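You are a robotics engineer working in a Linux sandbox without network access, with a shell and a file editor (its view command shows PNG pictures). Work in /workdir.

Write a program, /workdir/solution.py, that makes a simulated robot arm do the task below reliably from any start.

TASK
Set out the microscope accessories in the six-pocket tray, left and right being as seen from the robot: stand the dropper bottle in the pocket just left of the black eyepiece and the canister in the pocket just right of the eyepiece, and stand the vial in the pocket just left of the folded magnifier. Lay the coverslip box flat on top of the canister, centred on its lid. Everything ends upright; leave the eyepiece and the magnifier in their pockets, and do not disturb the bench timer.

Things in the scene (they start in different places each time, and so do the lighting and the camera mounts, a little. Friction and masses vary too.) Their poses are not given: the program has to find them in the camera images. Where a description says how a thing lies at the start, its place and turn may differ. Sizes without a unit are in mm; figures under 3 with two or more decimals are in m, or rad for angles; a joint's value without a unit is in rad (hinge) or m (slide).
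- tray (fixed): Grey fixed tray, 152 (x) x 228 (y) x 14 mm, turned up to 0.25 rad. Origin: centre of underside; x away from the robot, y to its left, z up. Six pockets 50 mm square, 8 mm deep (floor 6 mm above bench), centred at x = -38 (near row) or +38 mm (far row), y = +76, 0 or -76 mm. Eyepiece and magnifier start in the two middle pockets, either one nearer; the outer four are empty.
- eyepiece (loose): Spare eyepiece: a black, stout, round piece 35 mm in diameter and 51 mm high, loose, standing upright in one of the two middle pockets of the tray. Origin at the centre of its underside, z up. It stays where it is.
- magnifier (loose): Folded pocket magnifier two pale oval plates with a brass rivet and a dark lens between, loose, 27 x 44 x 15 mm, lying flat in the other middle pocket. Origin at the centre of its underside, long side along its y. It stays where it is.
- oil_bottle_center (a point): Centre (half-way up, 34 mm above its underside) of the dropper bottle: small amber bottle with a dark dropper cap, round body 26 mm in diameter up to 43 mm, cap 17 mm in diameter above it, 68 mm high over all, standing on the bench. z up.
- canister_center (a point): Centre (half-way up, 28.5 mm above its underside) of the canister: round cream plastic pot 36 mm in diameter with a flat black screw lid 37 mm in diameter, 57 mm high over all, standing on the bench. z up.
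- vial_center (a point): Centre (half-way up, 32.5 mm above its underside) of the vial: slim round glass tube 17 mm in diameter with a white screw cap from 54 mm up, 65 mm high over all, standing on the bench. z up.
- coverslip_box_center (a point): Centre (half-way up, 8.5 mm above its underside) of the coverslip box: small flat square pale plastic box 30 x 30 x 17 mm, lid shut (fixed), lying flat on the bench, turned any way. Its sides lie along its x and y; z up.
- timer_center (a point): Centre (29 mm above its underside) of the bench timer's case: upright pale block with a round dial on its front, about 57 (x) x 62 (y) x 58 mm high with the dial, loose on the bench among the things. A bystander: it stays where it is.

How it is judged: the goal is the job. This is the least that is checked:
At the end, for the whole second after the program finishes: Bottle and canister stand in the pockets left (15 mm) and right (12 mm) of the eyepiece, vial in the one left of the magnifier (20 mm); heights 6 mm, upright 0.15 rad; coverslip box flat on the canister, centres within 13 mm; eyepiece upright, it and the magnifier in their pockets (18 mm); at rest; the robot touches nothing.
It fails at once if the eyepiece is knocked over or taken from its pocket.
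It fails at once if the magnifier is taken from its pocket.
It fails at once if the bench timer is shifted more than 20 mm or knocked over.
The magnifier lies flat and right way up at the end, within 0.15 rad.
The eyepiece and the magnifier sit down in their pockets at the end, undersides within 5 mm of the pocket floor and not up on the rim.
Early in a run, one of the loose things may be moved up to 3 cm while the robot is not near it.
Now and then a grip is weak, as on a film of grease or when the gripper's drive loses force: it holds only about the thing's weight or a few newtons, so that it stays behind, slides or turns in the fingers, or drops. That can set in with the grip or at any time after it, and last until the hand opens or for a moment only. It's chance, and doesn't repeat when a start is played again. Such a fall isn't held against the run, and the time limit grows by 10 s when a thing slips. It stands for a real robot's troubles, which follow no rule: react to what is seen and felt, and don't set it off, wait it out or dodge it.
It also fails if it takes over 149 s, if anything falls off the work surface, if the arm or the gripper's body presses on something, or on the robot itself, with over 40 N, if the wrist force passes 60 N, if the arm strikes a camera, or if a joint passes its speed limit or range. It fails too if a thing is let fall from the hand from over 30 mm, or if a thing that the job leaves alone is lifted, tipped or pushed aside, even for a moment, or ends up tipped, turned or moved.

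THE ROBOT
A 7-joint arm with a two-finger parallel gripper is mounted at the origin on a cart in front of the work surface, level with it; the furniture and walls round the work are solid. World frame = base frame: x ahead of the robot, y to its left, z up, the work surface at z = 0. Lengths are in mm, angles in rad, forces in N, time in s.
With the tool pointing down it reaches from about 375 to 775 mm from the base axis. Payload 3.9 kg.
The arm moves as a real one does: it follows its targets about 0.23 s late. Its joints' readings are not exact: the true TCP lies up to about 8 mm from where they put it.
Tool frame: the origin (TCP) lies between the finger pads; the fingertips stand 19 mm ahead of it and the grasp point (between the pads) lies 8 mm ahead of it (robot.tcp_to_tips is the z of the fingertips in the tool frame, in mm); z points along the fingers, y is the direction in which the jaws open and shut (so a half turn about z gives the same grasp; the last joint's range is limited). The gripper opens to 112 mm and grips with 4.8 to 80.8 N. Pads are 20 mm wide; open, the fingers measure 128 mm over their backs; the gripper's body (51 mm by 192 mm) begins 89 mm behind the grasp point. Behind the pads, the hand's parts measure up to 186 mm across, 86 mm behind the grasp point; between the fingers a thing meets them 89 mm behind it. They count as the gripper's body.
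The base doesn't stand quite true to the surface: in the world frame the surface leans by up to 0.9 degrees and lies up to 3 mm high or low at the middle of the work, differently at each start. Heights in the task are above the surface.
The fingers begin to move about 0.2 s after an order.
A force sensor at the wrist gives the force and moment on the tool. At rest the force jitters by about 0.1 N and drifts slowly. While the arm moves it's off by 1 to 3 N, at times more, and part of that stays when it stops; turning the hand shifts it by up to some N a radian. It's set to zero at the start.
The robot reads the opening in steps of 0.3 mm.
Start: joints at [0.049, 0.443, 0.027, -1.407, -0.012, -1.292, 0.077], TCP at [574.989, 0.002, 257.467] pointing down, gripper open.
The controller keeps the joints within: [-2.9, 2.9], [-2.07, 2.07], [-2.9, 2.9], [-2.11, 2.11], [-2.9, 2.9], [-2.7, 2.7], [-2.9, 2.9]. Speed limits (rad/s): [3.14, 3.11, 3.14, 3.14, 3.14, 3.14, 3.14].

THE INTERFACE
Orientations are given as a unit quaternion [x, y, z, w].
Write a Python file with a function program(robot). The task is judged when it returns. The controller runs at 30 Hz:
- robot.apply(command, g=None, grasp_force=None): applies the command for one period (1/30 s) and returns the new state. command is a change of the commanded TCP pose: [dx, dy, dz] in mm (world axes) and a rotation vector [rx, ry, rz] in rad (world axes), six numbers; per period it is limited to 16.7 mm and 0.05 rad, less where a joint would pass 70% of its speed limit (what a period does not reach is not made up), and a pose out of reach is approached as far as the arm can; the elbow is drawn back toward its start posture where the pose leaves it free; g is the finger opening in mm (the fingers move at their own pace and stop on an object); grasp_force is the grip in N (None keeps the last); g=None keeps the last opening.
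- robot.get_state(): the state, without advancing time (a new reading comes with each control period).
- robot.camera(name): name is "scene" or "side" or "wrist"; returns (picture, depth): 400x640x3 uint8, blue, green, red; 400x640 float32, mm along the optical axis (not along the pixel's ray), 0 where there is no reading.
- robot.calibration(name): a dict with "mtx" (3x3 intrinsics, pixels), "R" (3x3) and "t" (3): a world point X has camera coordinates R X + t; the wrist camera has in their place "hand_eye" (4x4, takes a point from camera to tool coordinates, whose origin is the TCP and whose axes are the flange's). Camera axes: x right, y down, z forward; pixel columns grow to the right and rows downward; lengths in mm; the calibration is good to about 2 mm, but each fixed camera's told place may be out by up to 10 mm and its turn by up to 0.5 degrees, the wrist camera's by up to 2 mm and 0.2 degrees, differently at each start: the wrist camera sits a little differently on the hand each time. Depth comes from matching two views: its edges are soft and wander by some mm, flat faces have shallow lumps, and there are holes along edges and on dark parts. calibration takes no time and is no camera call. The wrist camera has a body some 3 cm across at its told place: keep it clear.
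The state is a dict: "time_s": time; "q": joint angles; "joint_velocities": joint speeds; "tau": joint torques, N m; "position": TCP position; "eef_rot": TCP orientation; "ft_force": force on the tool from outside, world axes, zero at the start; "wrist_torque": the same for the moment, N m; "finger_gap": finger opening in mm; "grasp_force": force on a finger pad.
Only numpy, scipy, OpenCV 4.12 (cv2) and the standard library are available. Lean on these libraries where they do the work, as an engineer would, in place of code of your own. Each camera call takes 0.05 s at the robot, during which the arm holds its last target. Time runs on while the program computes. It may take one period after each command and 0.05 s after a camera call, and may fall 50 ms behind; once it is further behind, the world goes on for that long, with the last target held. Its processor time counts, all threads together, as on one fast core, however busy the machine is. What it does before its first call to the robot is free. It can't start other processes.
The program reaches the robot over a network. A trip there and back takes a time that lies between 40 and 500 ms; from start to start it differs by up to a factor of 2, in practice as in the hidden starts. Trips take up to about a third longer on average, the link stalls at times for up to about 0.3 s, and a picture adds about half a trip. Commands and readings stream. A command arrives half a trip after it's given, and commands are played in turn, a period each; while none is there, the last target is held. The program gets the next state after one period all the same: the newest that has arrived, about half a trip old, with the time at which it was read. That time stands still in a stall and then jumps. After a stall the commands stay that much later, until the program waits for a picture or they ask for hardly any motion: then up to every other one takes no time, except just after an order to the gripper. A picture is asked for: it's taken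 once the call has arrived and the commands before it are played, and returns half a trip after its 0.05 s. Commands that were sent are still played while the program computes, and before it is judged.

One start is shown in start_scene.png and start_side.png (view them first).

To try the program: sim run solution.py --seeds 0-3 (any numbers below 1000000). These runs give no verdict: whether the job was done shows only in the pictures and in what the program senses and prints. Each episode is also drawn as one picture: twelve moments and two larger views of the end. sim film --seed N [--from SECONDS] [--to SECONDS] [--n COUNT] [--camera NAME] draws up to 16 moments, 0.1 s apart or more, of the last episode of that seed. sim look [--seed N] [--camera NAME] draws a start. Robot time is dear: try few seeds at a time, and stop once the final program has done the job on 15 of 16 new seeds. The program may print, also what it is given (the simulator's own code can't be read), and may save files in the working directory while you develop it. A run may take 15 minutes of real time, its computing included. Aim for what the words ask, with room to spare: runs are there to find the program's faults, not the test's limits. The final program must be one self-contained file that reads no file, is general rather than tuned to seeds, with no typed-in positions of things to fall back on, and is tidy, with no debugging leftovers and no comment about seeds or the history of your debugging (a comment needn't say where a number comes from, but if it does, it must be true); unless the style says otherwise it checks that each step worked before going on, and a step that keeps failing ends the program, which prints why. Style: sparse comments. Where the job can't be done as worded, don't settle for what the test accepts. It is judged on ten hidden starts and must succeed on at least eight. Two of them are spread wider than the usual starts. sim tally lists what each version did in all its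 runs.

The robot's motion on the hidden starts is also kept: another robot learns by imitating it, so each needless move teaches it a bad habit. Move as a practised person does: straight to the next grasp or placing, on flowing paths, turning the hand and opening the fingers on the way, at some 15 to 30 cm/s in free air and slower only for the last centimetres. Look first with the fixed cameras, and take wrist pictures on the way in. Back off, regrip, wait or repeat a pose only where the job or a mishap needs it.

View /workdir/start_scene.png

View /workdir/start_side.png

```bash
cd /workdir; ls -la; sim --help; sim run --help; nproc; python3 -c "import numpy, scipy, cv2; print(numpy.__version__, scipy.__version__, cv2.__version__)"; python3 -c "import matplotlib"
```

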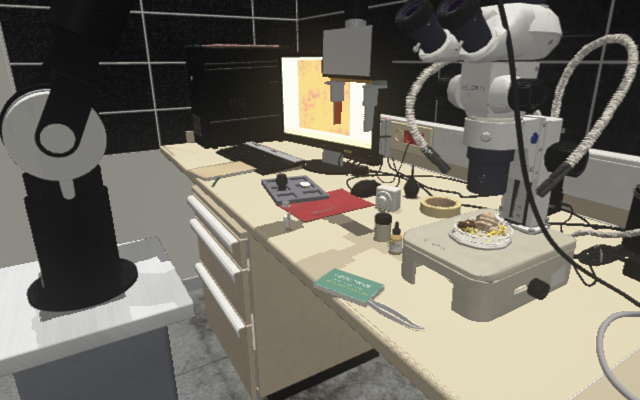

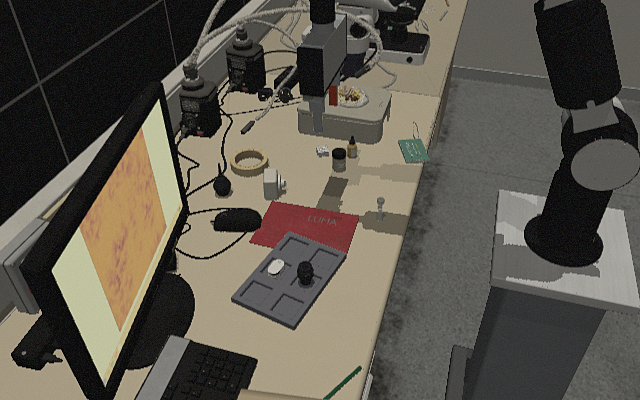

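```text
total 840
drwxr-xr-x  3 agent agent   4096 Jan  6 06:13 .
drwxr-xr-x 23 root  root    4096 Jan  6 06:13 ..
drwxr-xr-x  2 agent agent   4096 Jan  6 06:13 pics
-rw-r--r--  1 agent agent 363017 Jan  1  1970 start_scene.png
-rw-r--r--  1 agent agent 482760 Jan  1  1970 start_side.png
usage: sim [-h] {run,look,film,tally} ...

positional arguments:
  {run,look,film,tally}

options:
  -h, --help            show this help message and exit
usage: sim run [-h] [--seeds SEEDS] [--film] program

positional arguments:
  program

options:
  -h, --help     show this help message and exit
  --seeds SEEDS
  --film
4
2.3.5 1.16.1 4.12.0
Traceback (most recent call last):
  File "<string>", line 1, in <module>
    import matplotlib
ModuleNotFoundError: No module named 'matplotlib'
```

```bash
cd /workdir; sim look --help; sim film --help; mkdir -p d; cat > dump.py <<'E'
import numpy as np, pickle, os, time
def program(robot):
    D={'s':robot.get_state()}
    for n in ('scene','side','wrist'):
        D[n]=robot.camera(n); D[n+'_c']=robot.calibration(n)
        print(n,robot.get_state()['time_s'])
    i=len(os.listdir('/workdir/d'))
    if i==0: print(D['s'],D['scene_c'],D['side_c'],D['wrist_c'])
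    pickle.dump(D,open('/workdir/d/s_%d.pkl'%time.time_ns(),'wb'))
E
sim run dump.py --seeds 0-7; ls d pics
```

```text
usage: sim look [-h] [--seed SEED] [--camera CAMERA]

options:
  -h, --help       show this help message and exit
  --seed SEED
  --camera CAMERA
usage: sim film [-h] [--seed SEED] [--from START] [--to STOP] [--n N]
                [--camera CAMERA]

options:
  -h, --help       show this help message and exit
  --seed SEED
  --from START
  --to STOP
  --n N
  --camera CAMERA
seed 0: ran (1.89 s)
  peaks (forces smoothed over 0.04 s; joint_speed as a share of its limit): {'wrist_N': 0.01, 'joint_speed': 0.0}
  printed:
    scene 0.1417
    side 0.3667
    wrist 0.55
seed 1: ran (2.02 s, 0.14 s of it while the program computed)
  peaks (forces smoothed over 0.04 s; joint_speed as a share of its limit): {'wrist_N': 0.01, 'joint_speed': 0.0}
  printed:
    scene 0.2833
    side 0.4833
    wrist 0.675
seed 2: ran (1.9 s, 0.08 s of it while the program computed)
  peaks (forces smoothed over 0.04 s; joint_speed as a share of its limit): {'wrist_N': 0.01, 'joint_speed': 0.0}
  printed:
    scene 0.2
    side 0.3917
    wrist 0.5583
    {'time_s': 0.0, 'q': array([ 0.04891459,  0.44352981,  0.02749652, -1.40802133, -0.01209653,
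           -1.29158181,  0.0770006 ]), 'joint_velocities': array([ 0.0011957 ,  0.00066356,  0.00124727, -0.00139085,  0.00073458,
            0.00015674,  0.00034178]), 'tau': array([-3.31956864e-01, -4.12994129e+01, -1.69241879e+00,  1.29015947e+01,
           -7.57023064e-01, -6.61930885e-02, -1.73887562e-03]), 'position': array([5.74669647e+02, 7.46931265e-02, 2.56828661e+02]), 'eef_rot': array([ 9.99999759e-01,  5.06152104e-05, -6.91552357e-04, -3.43383419e-05]), 'ft_force': array([0., 0., 0.]), 'wrist_torque': array([ 0.00155887,  0.00813273, -0.00442939]), 'grasp_force': 0.0, 'finger_gap': 112.19399999999999} {'mtx': array([[409.89062485,   0.        , 324.70444024],
           [  0.        , 409.89062485, 195.64253867],
           [  0.        ,   0.        ,   1.        ]]), 'R': array([[ 8.50900568e-01, -5.25326611e-01, -4.19268546e-04],
           [-1.63975083e-01, -2.64841109e-01, -9.50248051e-01],
           [ 4.99079548e-01,  8.08635356e-01, -3.11493925e-01]]), 't': array([-439.29430232,  153.1028073 ,  749.8410782 ])} {'mtx': array([[551.83152513,   0.        , 320.45444058],
           [  0.        , 551.83152513, 194.10406219],
           [  0.        ,   0.        ,   1.        ]]), 'R': array([[-0.95609068, -0.29166038, -0.02872007],
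           [-0.16463176,  0.61556973, -0.77069468],
           [ 0.24246031, -0.73212577, -0.63655704]]), 't': array([ 585.32862631,   86.78242776, 1277.36486127])} {'mtx': array([[307.15899651,   0.        , 315.56207825],
           [  0.        , 307.15899651, 202.02415416],
           [  0.        ,   0.        ,   1.        ]]), 'hand_eye': array([[ 6.13467295e-04, -9.74058999e-01, -2.26293371e-01,
             6.93552314e+01],
           [ 9.99999454e-01,  7.89090656e-04, -6.85631642e-04,
             1.68838775e+01],
           [ 8.46411656e-04, -2.26292826e-01,  9.74058951e-01,
            -1.72585705e+02],
           [ 0.00000000e+00,  0.00000000e+00,  0.00000000e+00,
             1.00000000e+00]])}
seed 3: ran (1.82 s)
  peaks (forces smoothed over 0.04 s; joint_speed as a share of its limit): {'wrist_N': 0.01, 'joint_speed': 0.0}
  printed:
    scene 0.1333
    side 0.3
    wrist 0.475
seed 4: ran (1.97 s, 0.1 s of it while the program computed)
  peaks (forces smoothed over 0.04 s; joint_speed as a share of its limit): {'wrist_N': 0.01, 'joint_speed': 0.0}
  printed:
    scene 0.25
    side 0.4333
    wrist 0.6333
seed 5: ran (2.02 s, 0.22 s of it while the program computed)
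  peaks (forces smoothed over 0.04 s; joint_speed as a share of its limit): {'wrist_N': 0.01, 'joint_speed': 0.0}
  printed:
    scene 0.2917
    side 0.4583
    wrist 0.6833
seed 6: ran (1.75 s)
  peaks (forces smoothed over 0.04 s; joint_speed as a share of its limit): {'wrist_N': 0.01, 'joint_speed': 0.0}
  printed:
    scene 0.1167
    side 0.2667
    wrist 0.4167
seed 7: ran (2.01 s, 0.12 s of it while the program computed)
  peaks (forces smoothed over 0.04 s; joint_speed as a share of its limit): {'wrist_N': 0.01, 'joint_speed': 0.0}
  printed:
    scene 0.1417
    side 0.4
    wrist 0.6
8 run
d:
s_1799216086782846019.pkl
s_1799216087452612406.pkl
s_1799216087474612149.pkl
s_1799216087961777478.pkl
s_1799216108778720801.pkl
s_1799216113246728176.pkl
s_1799216113643340762.pkl
s_1799216115454639528.pkl

pics:
```

```bash
cd /workdir; cat > v.py <<'E'
import pickle,glob,numpy as np,cv2
from scipy.spatial.transform import Rotation as Ro
Ds=[pickle.load(open(f,'rb')) for f in sorted(glob.glob('d/s_*.pkl'))]
def pose(D,n,s=None):
    c=D[n+'_c']
    if 'R' in c: return c['R'].T,-c['R'].T@c['t']
    s=s or D['s'];R=Ro.from_quat(s['eef_rot']).as_matrix();H=c['hand_eye']
    return R@H[:3,:3],R@H[:3,3]+s['position']
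def cloud(D,n):
    im,d=D[n];K=D[n+'_c']['mtx'];R,t=pose(D,n)
    v,u=np.mgrid[:400,:640]
    P=np.stack([(u-K[0,2])/K[0,0]*d,(v-K[1,2])/K[1,1]*d,d],-1)@R.T+t
    return P,d>0
if __name__=='__main__':
  for k in (0,4):
    cv2.imwrite('pics/m%d.png'%k,np.vstack([np.hstack([D[n][0] for n in('scene','side','wrist')]) for D in Ds[k:k+4]]))
  for D in Ds: print([pose(D,n)[1].round() for n in('scene','side','wrist')])
E
python3 v.py
```

View /workdir/pics/m0.png

View /workdir/pics/m4.png

```text
[array([  25., -797.,  379.]), array([ 264., 1052.,  897.]), array([644., -17., 429.])]
[array([  31., -782.,  381.]), array([ 229., 1057.,  882.]), array([644., -17., 429.])]
[array([  32., -799.,  381.]), array([ 243., 1052.,  879.]), array([644., -17., 429.])]
[array([  54., -776.,  391.]), array([ 271., 1065.,  895.]), array([644., -17., 429.])]
[array([  41., -770.,  373.]), array([ 269., 1042.,  892.]), array([644., -17., 429.])]
[array([  46., -769.,  419.]), array([ 257., 1067.,  896.]), array([644., -17., 429.])]
[array([  55., -765.,  416.]), array([ 254., 1056.,  904.]), array([644., -17., 429.])]
[array([  14., -790.,  367.]), array([ 237., 1032.,  876.]), array([644., -17., 429.])]
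```

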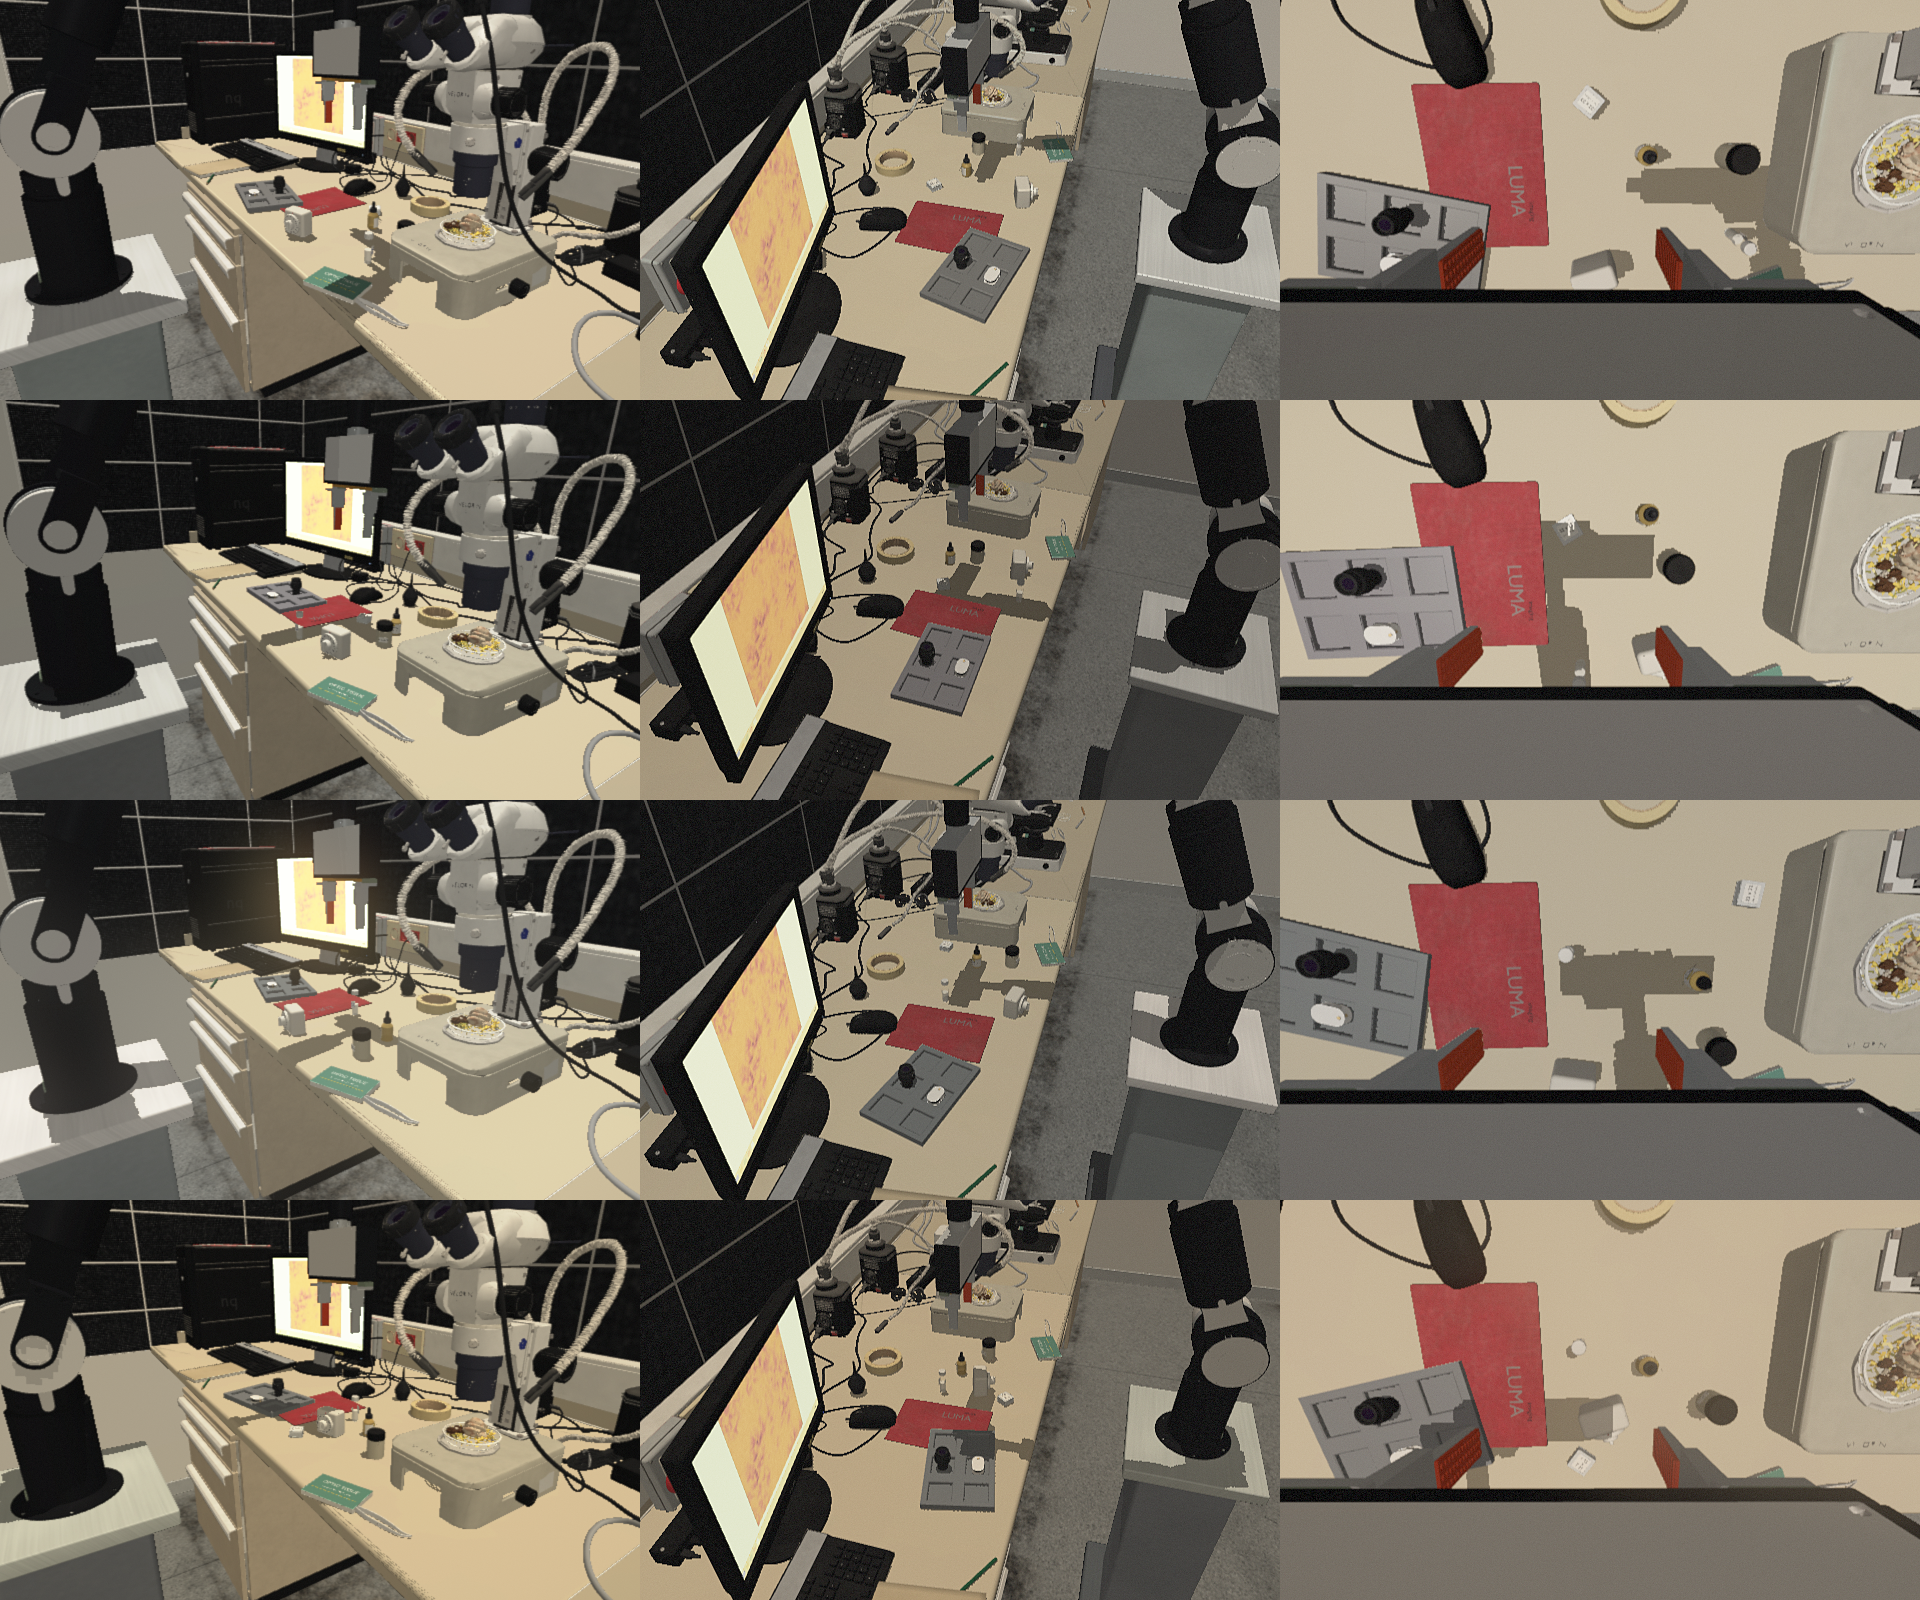

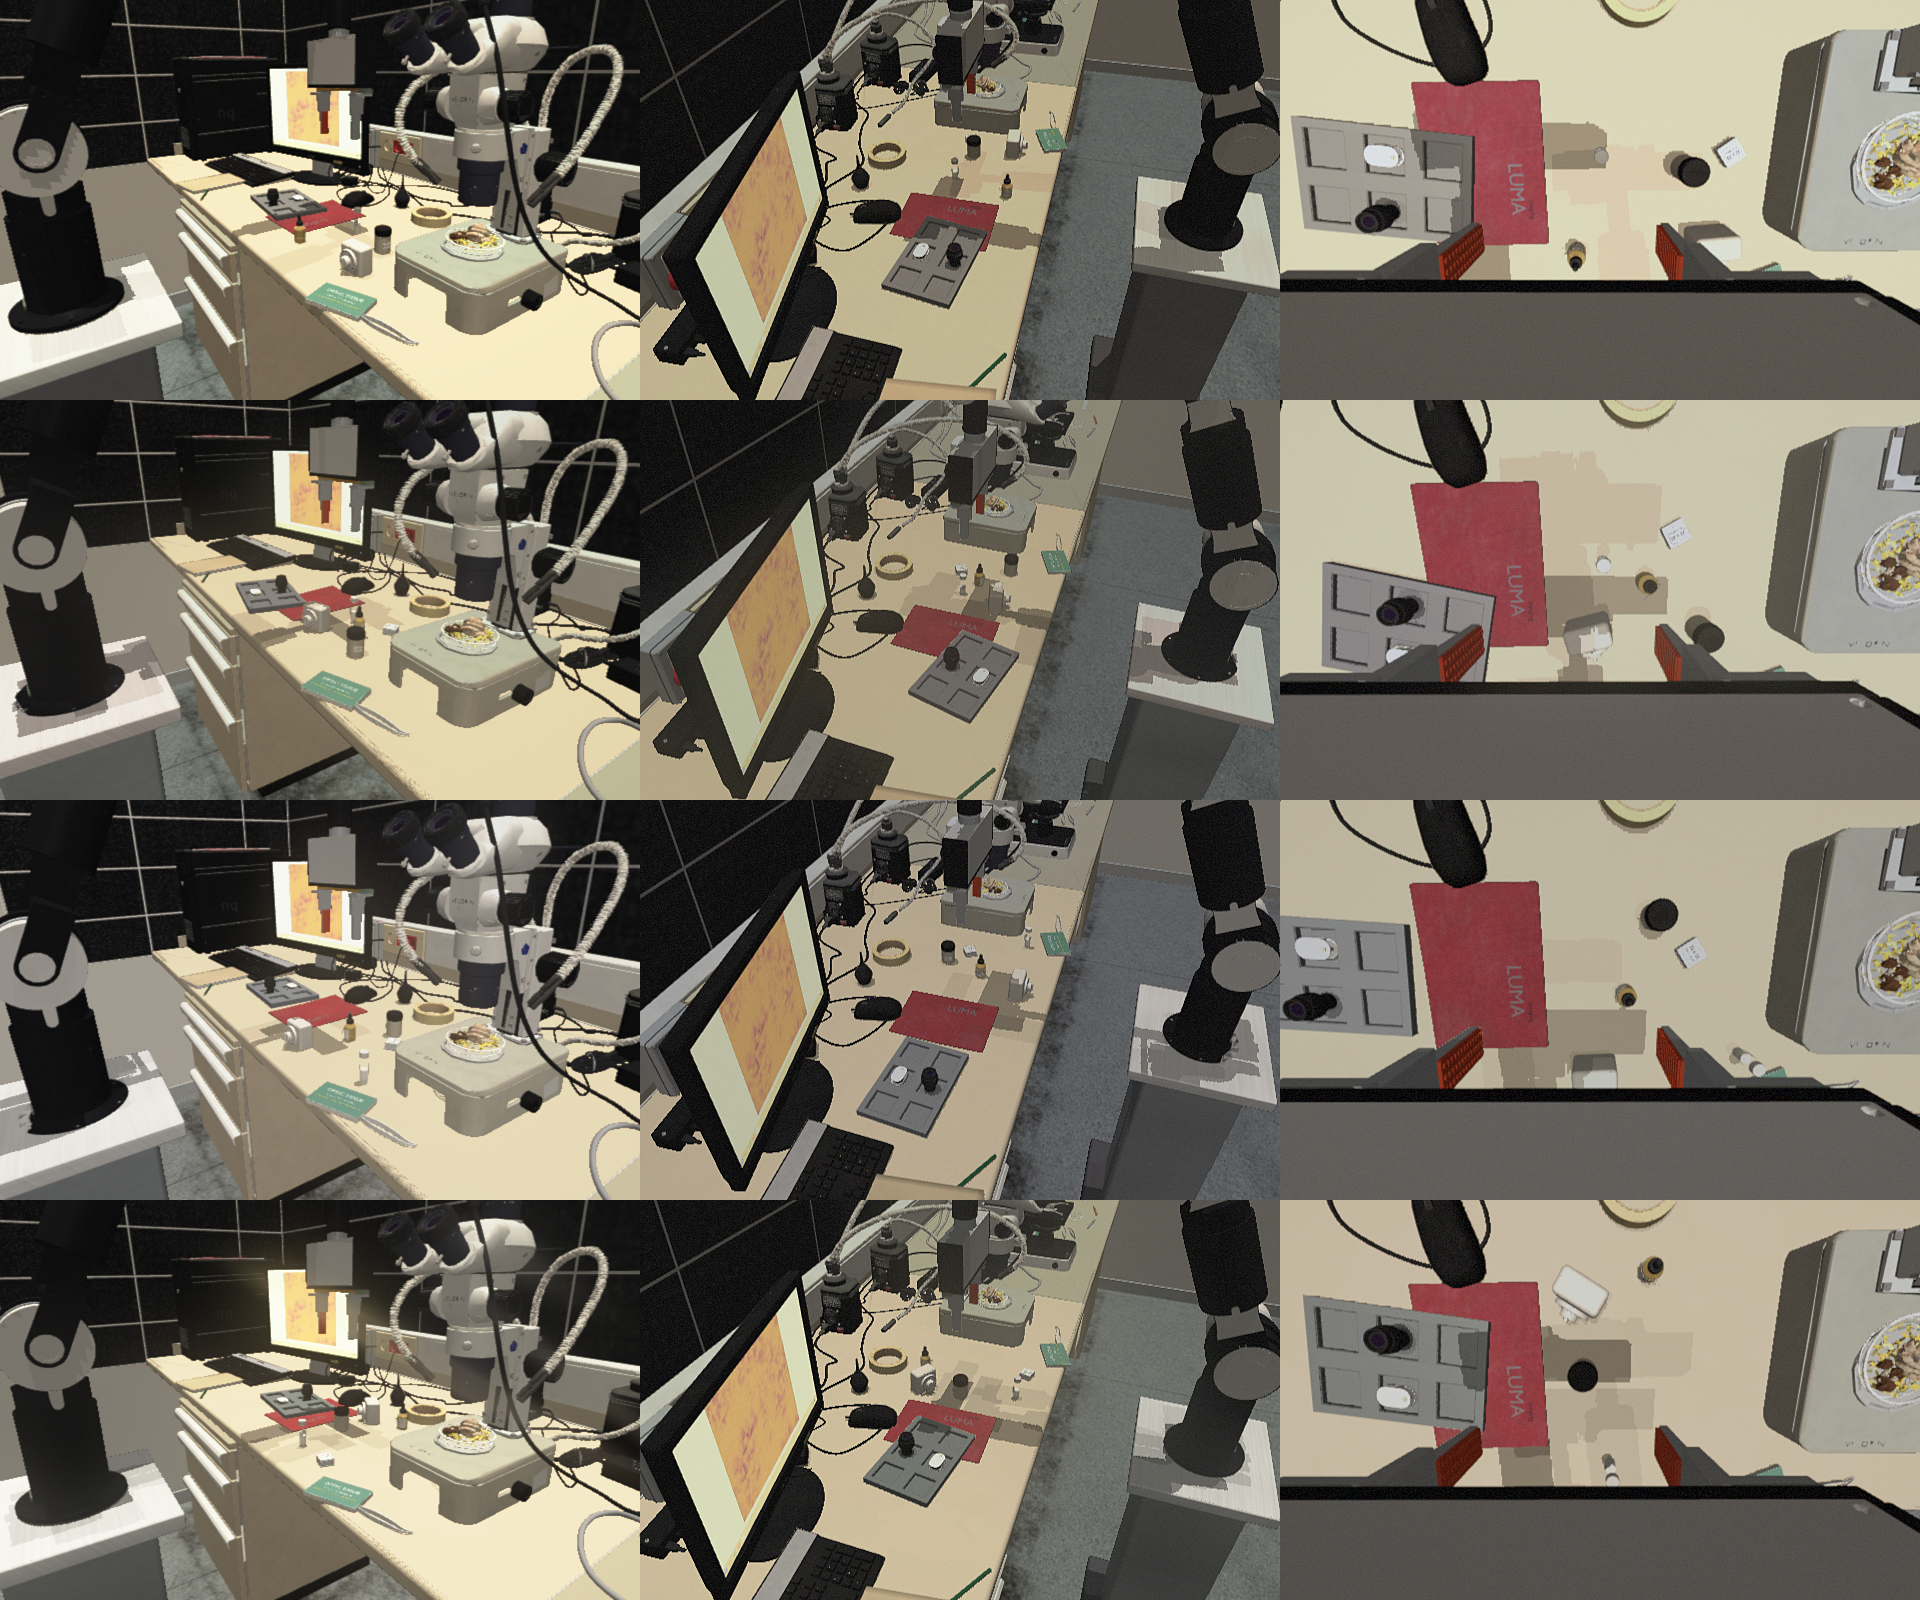

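```bash
cd /workdir; cat > v2.py <<'E'
from v import *
def top(P,m,zmax=100,res=1.25,x0=300,x1=850,y0=-350,y1=450):
    P=P[m];P=P[(P[:,2]<zmax*1.0+0)&(P[:,2]>-30)]
    H=np.full((int((x1-x0)/res),int((y1-y0)/res)),-99.)
    r=((x1-P[:,0])/res).astype(int);c=((y1-P[:,1])/res).astype(int)
    k=(r>=0)&(r<H.shape[0])&(c>=0)&(c<H.shape[1])
    np.maximum.at(H,(r[k],c[k]),P[k,2])
    H=cv2.dilate(H,np.ones((2,2)))
    im=cv2.applyColorMap(np.clip((H+10)/(zmax+10)*255,0,255).astype(np.uint8),cv2.COLORMAP_TURBO);im[H<-90]=0
    for x in range(x0,x1,100):
        cv2.line(im,(0,int((x1-x)/res)),(10,int((x1-x)/res)),(255,255,255));cv2.putText(im,str(x),(12,int((x1-x)/res)),0,.4,(255,255,255))
    for y in range(-300,y1,100):
        cv2.putText(im,'|'+str(y),(int((y1-y)/res),12),0,.4,(255,255,255))
    return im
if __name__=='__main__':
  cv2.imwrite('pics/h.png',np.vstack([np.hstack([top(*cloud(D,n),80) for n in('scene','side','wrist')]) for D in (Ds[0],Ds[3],Ds[7])]))
  ims=[]
  for D in Ds[:2]:
    P=np.concatenate([cloud(D,n)[0][cloud(D,n)[1]] for n in('scene','side','wrist')])
    ims.append(top(P,np.ones(len(P),bool),600,res=1.25,x0=200,x1=1000,y0=-550,y1=650))
  cv2.imwrite('pics/h2.png',np.hstack(ims))
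  rows=[]
  for D in (Ds[0],Ds[3],Ds[7]):
    row=[]
    for n,(a,b) in (('scene',(230,160)),('side',(220,120)),('wrist',(250,50))):
        P,m=cloud(D,n)
        im=cv2.applyColorMap(np.clip((P[...,2]+10)/90*255,0,255).astype(np.uint8),cv2.COLORMAP_TURBO);im[~m]=0
        h=130 if n!='wrist' else 240; w=int(h*1.6) if n!='wrist' else 300
        if n=='wrist': 
            row.append(np.vstack([cv2.resize(i[b:b+h,a:a+w],(400,320),interpolation=0) for i in (D[n][0],im)]))
        else: row.append(np.vstack([cv2.resize(i[b:b+h,a:a+w],(512,320),interpolation=0) for i in (D[n][0],im)]))
    rows.append(np.hstack(row))
  cv2.imwrite('pics/h3.png',np.vstack(rows))
E
python3 v2.py
```

View /workdir/pics/h.png

View /workdir/pics/h2.png

View /workdir/pics/h3.png

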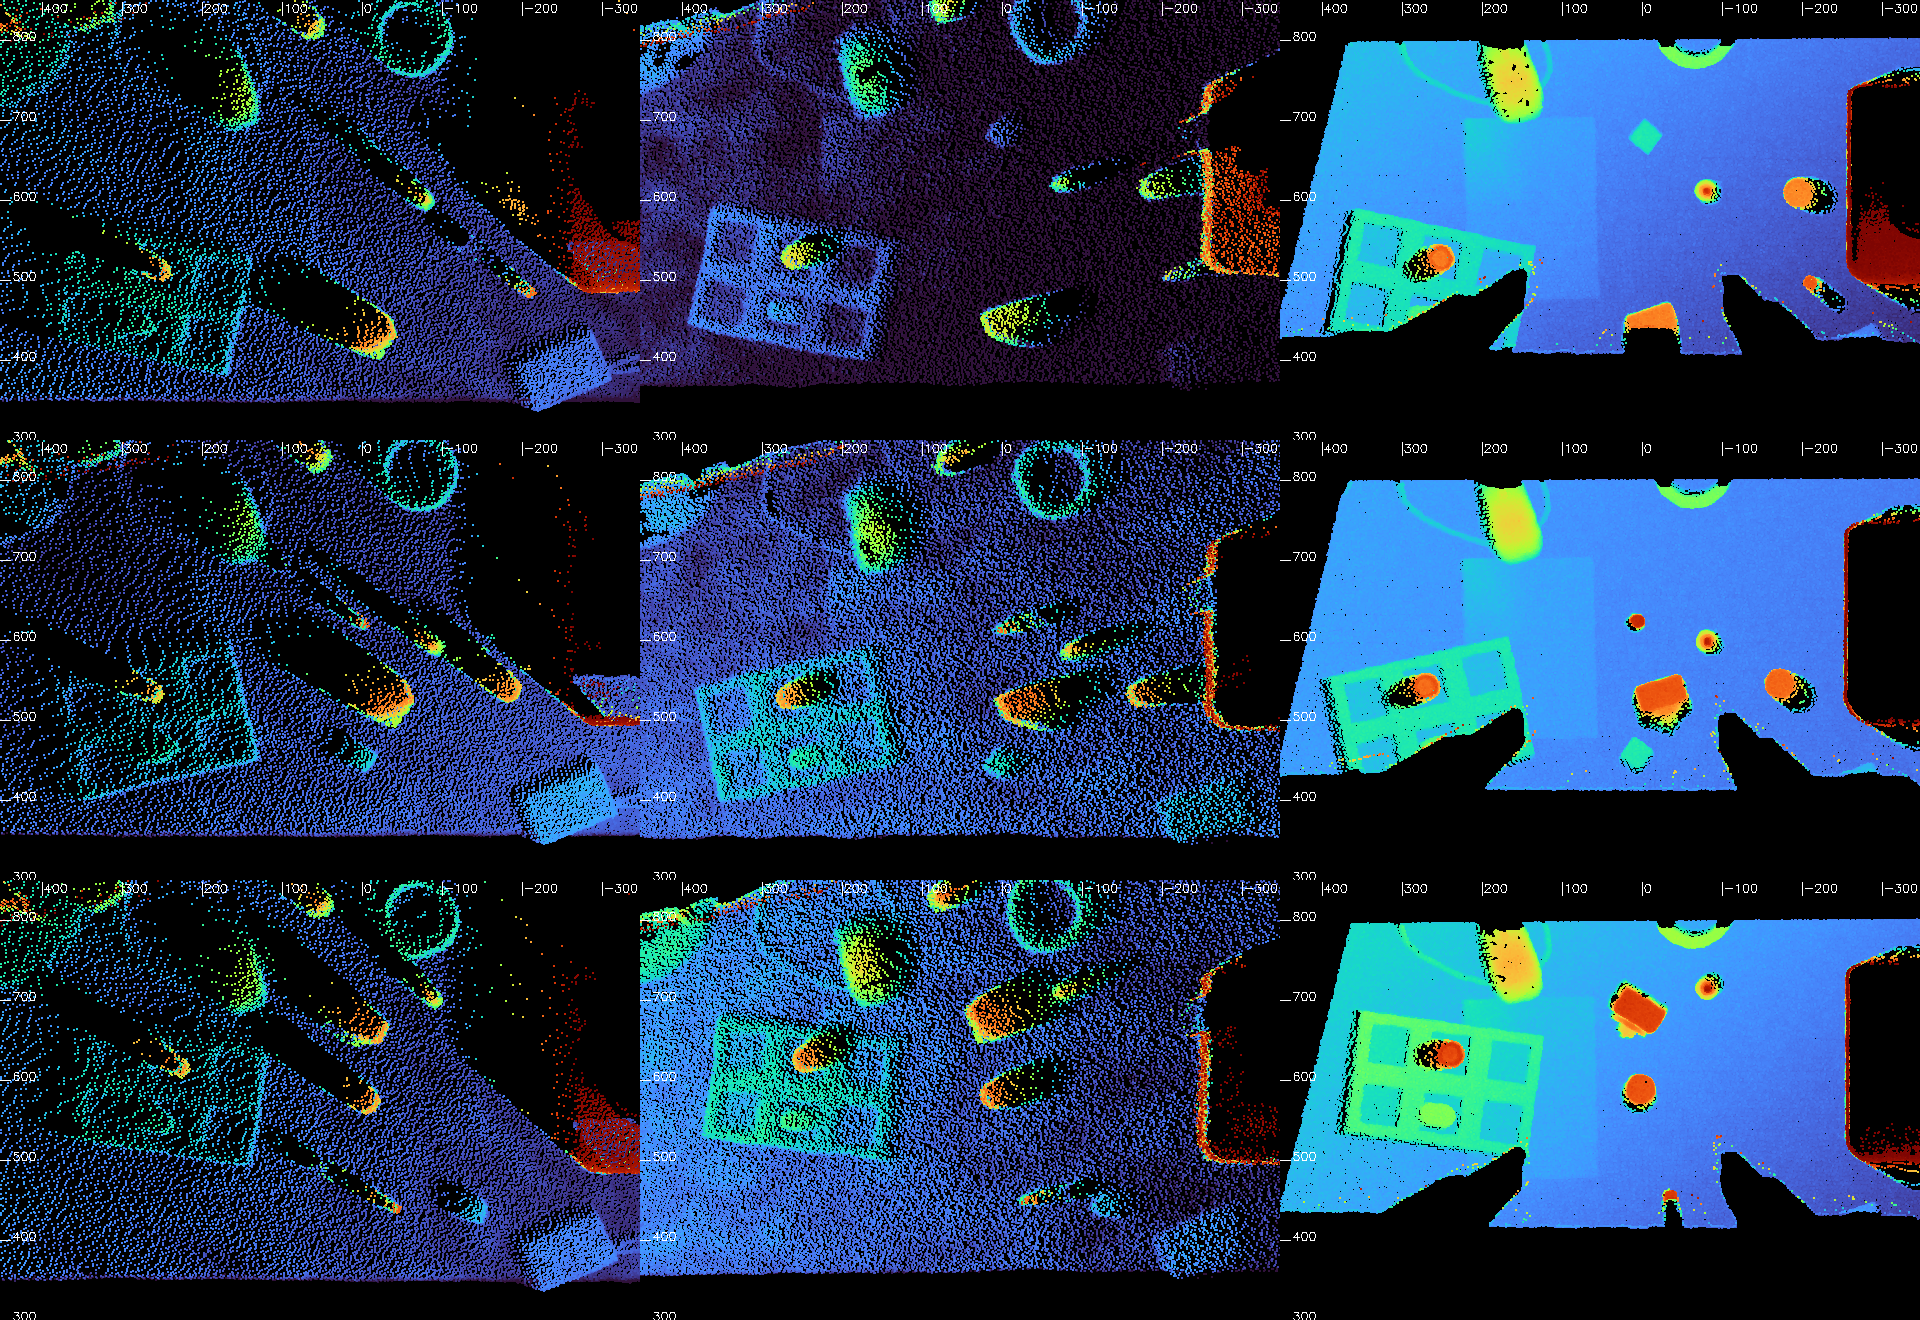

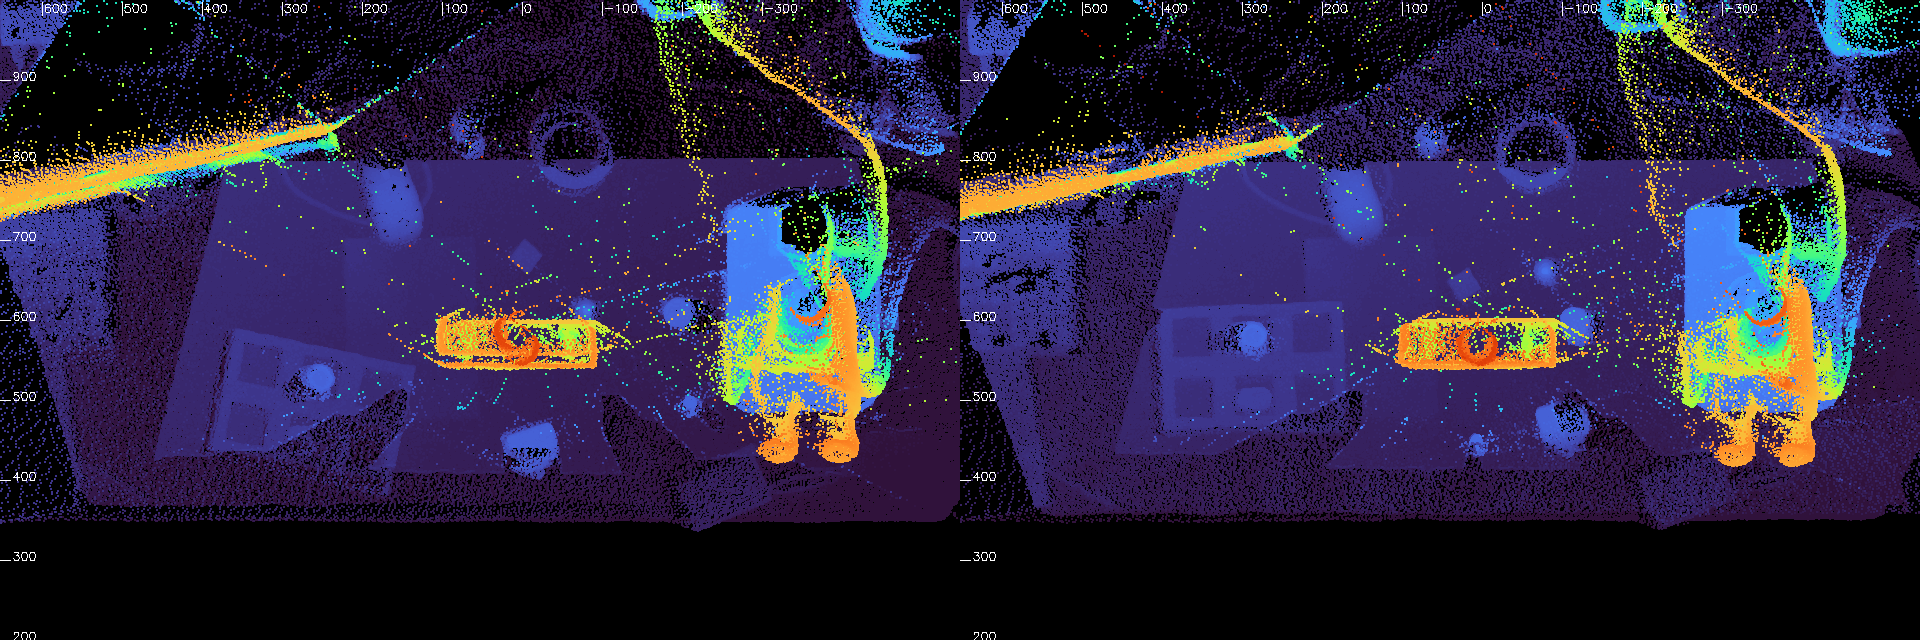

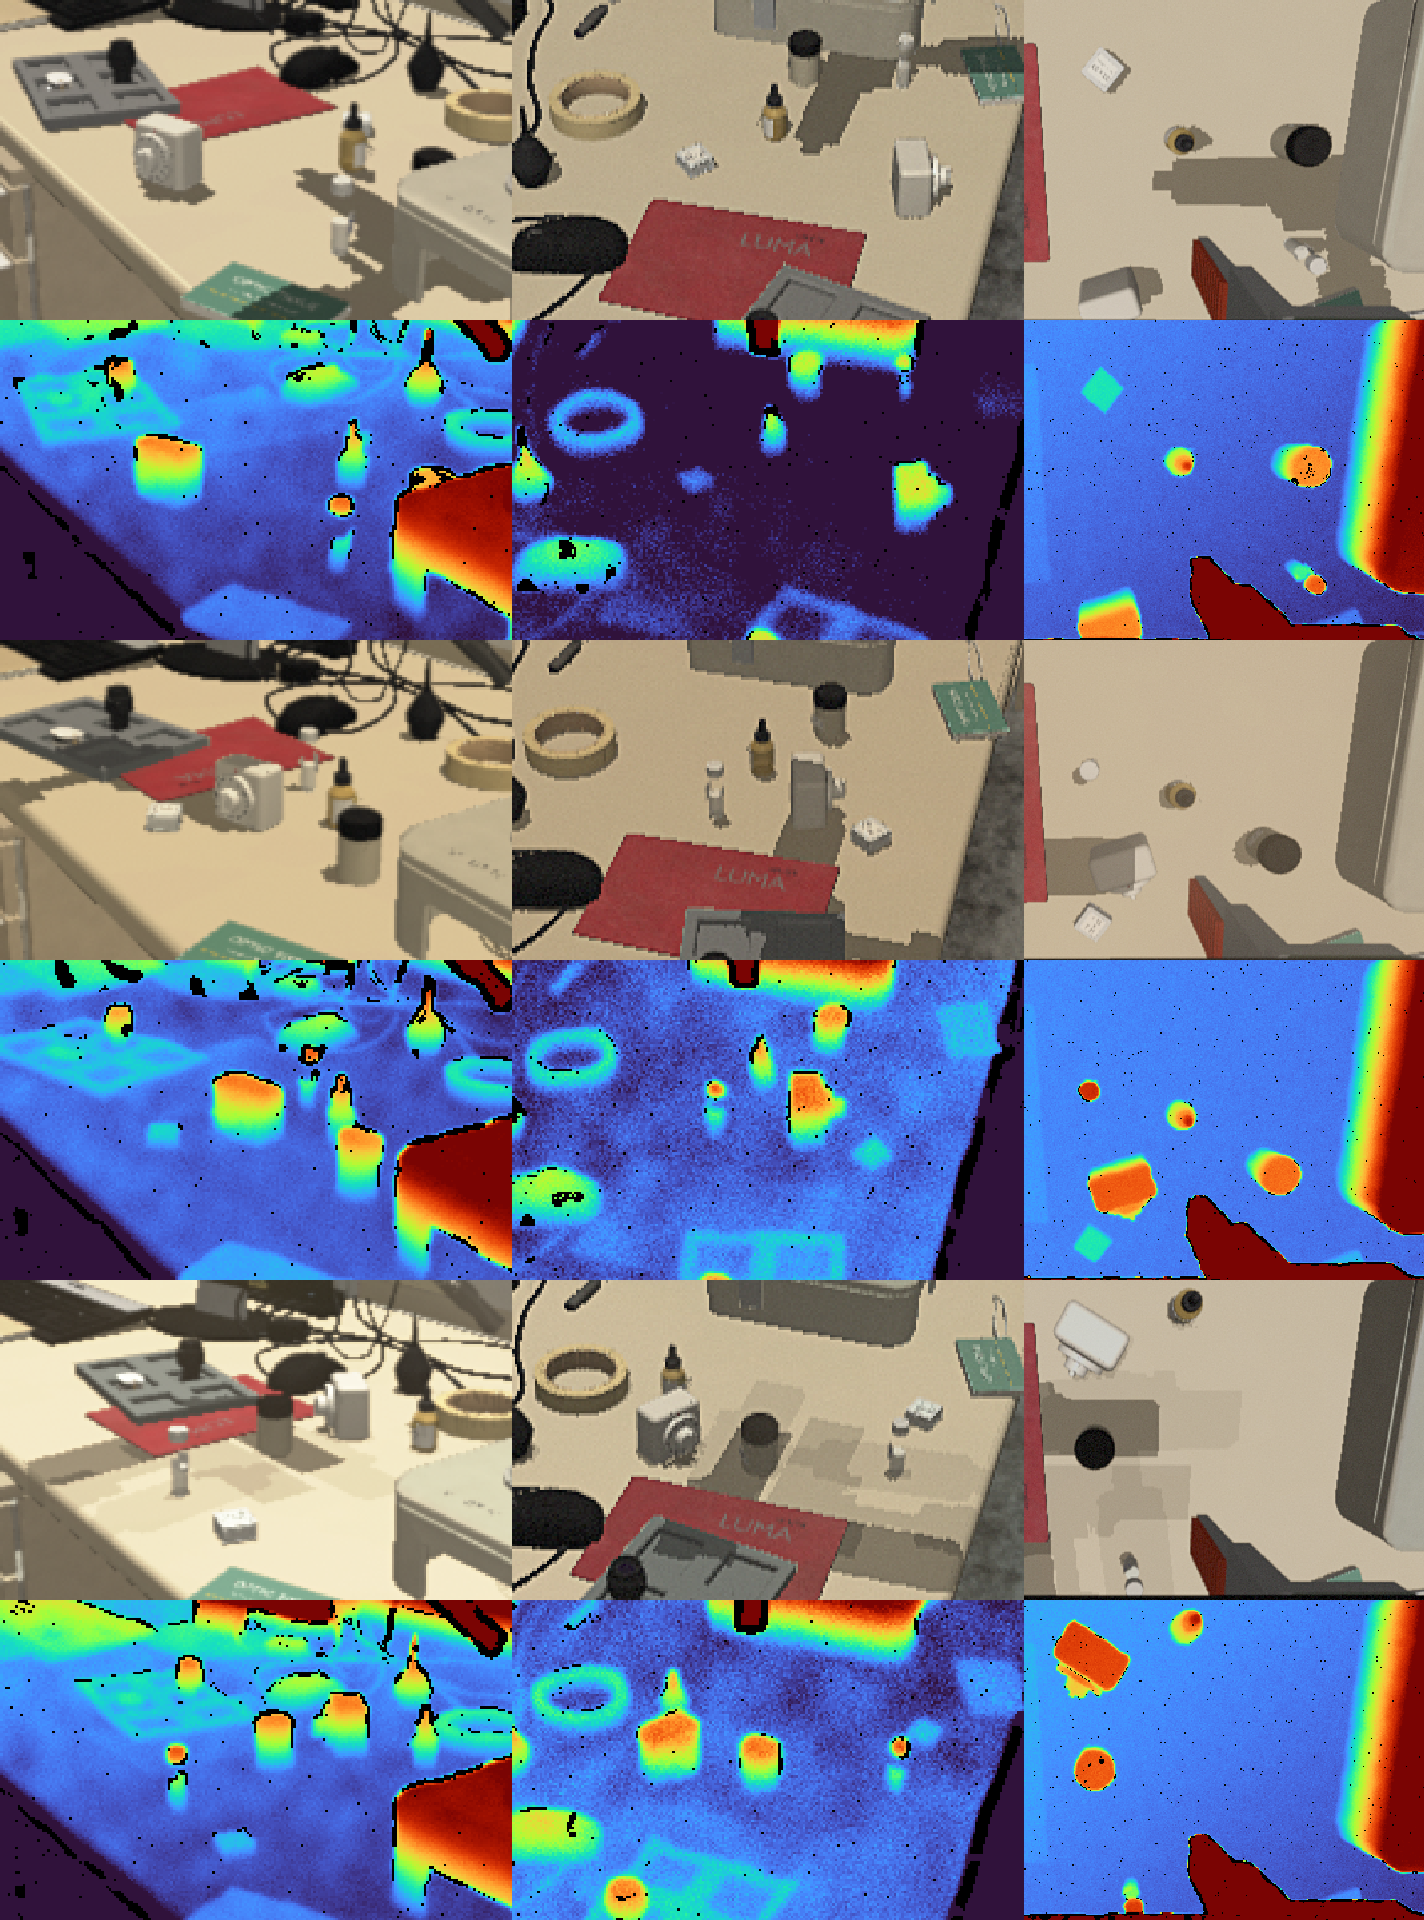

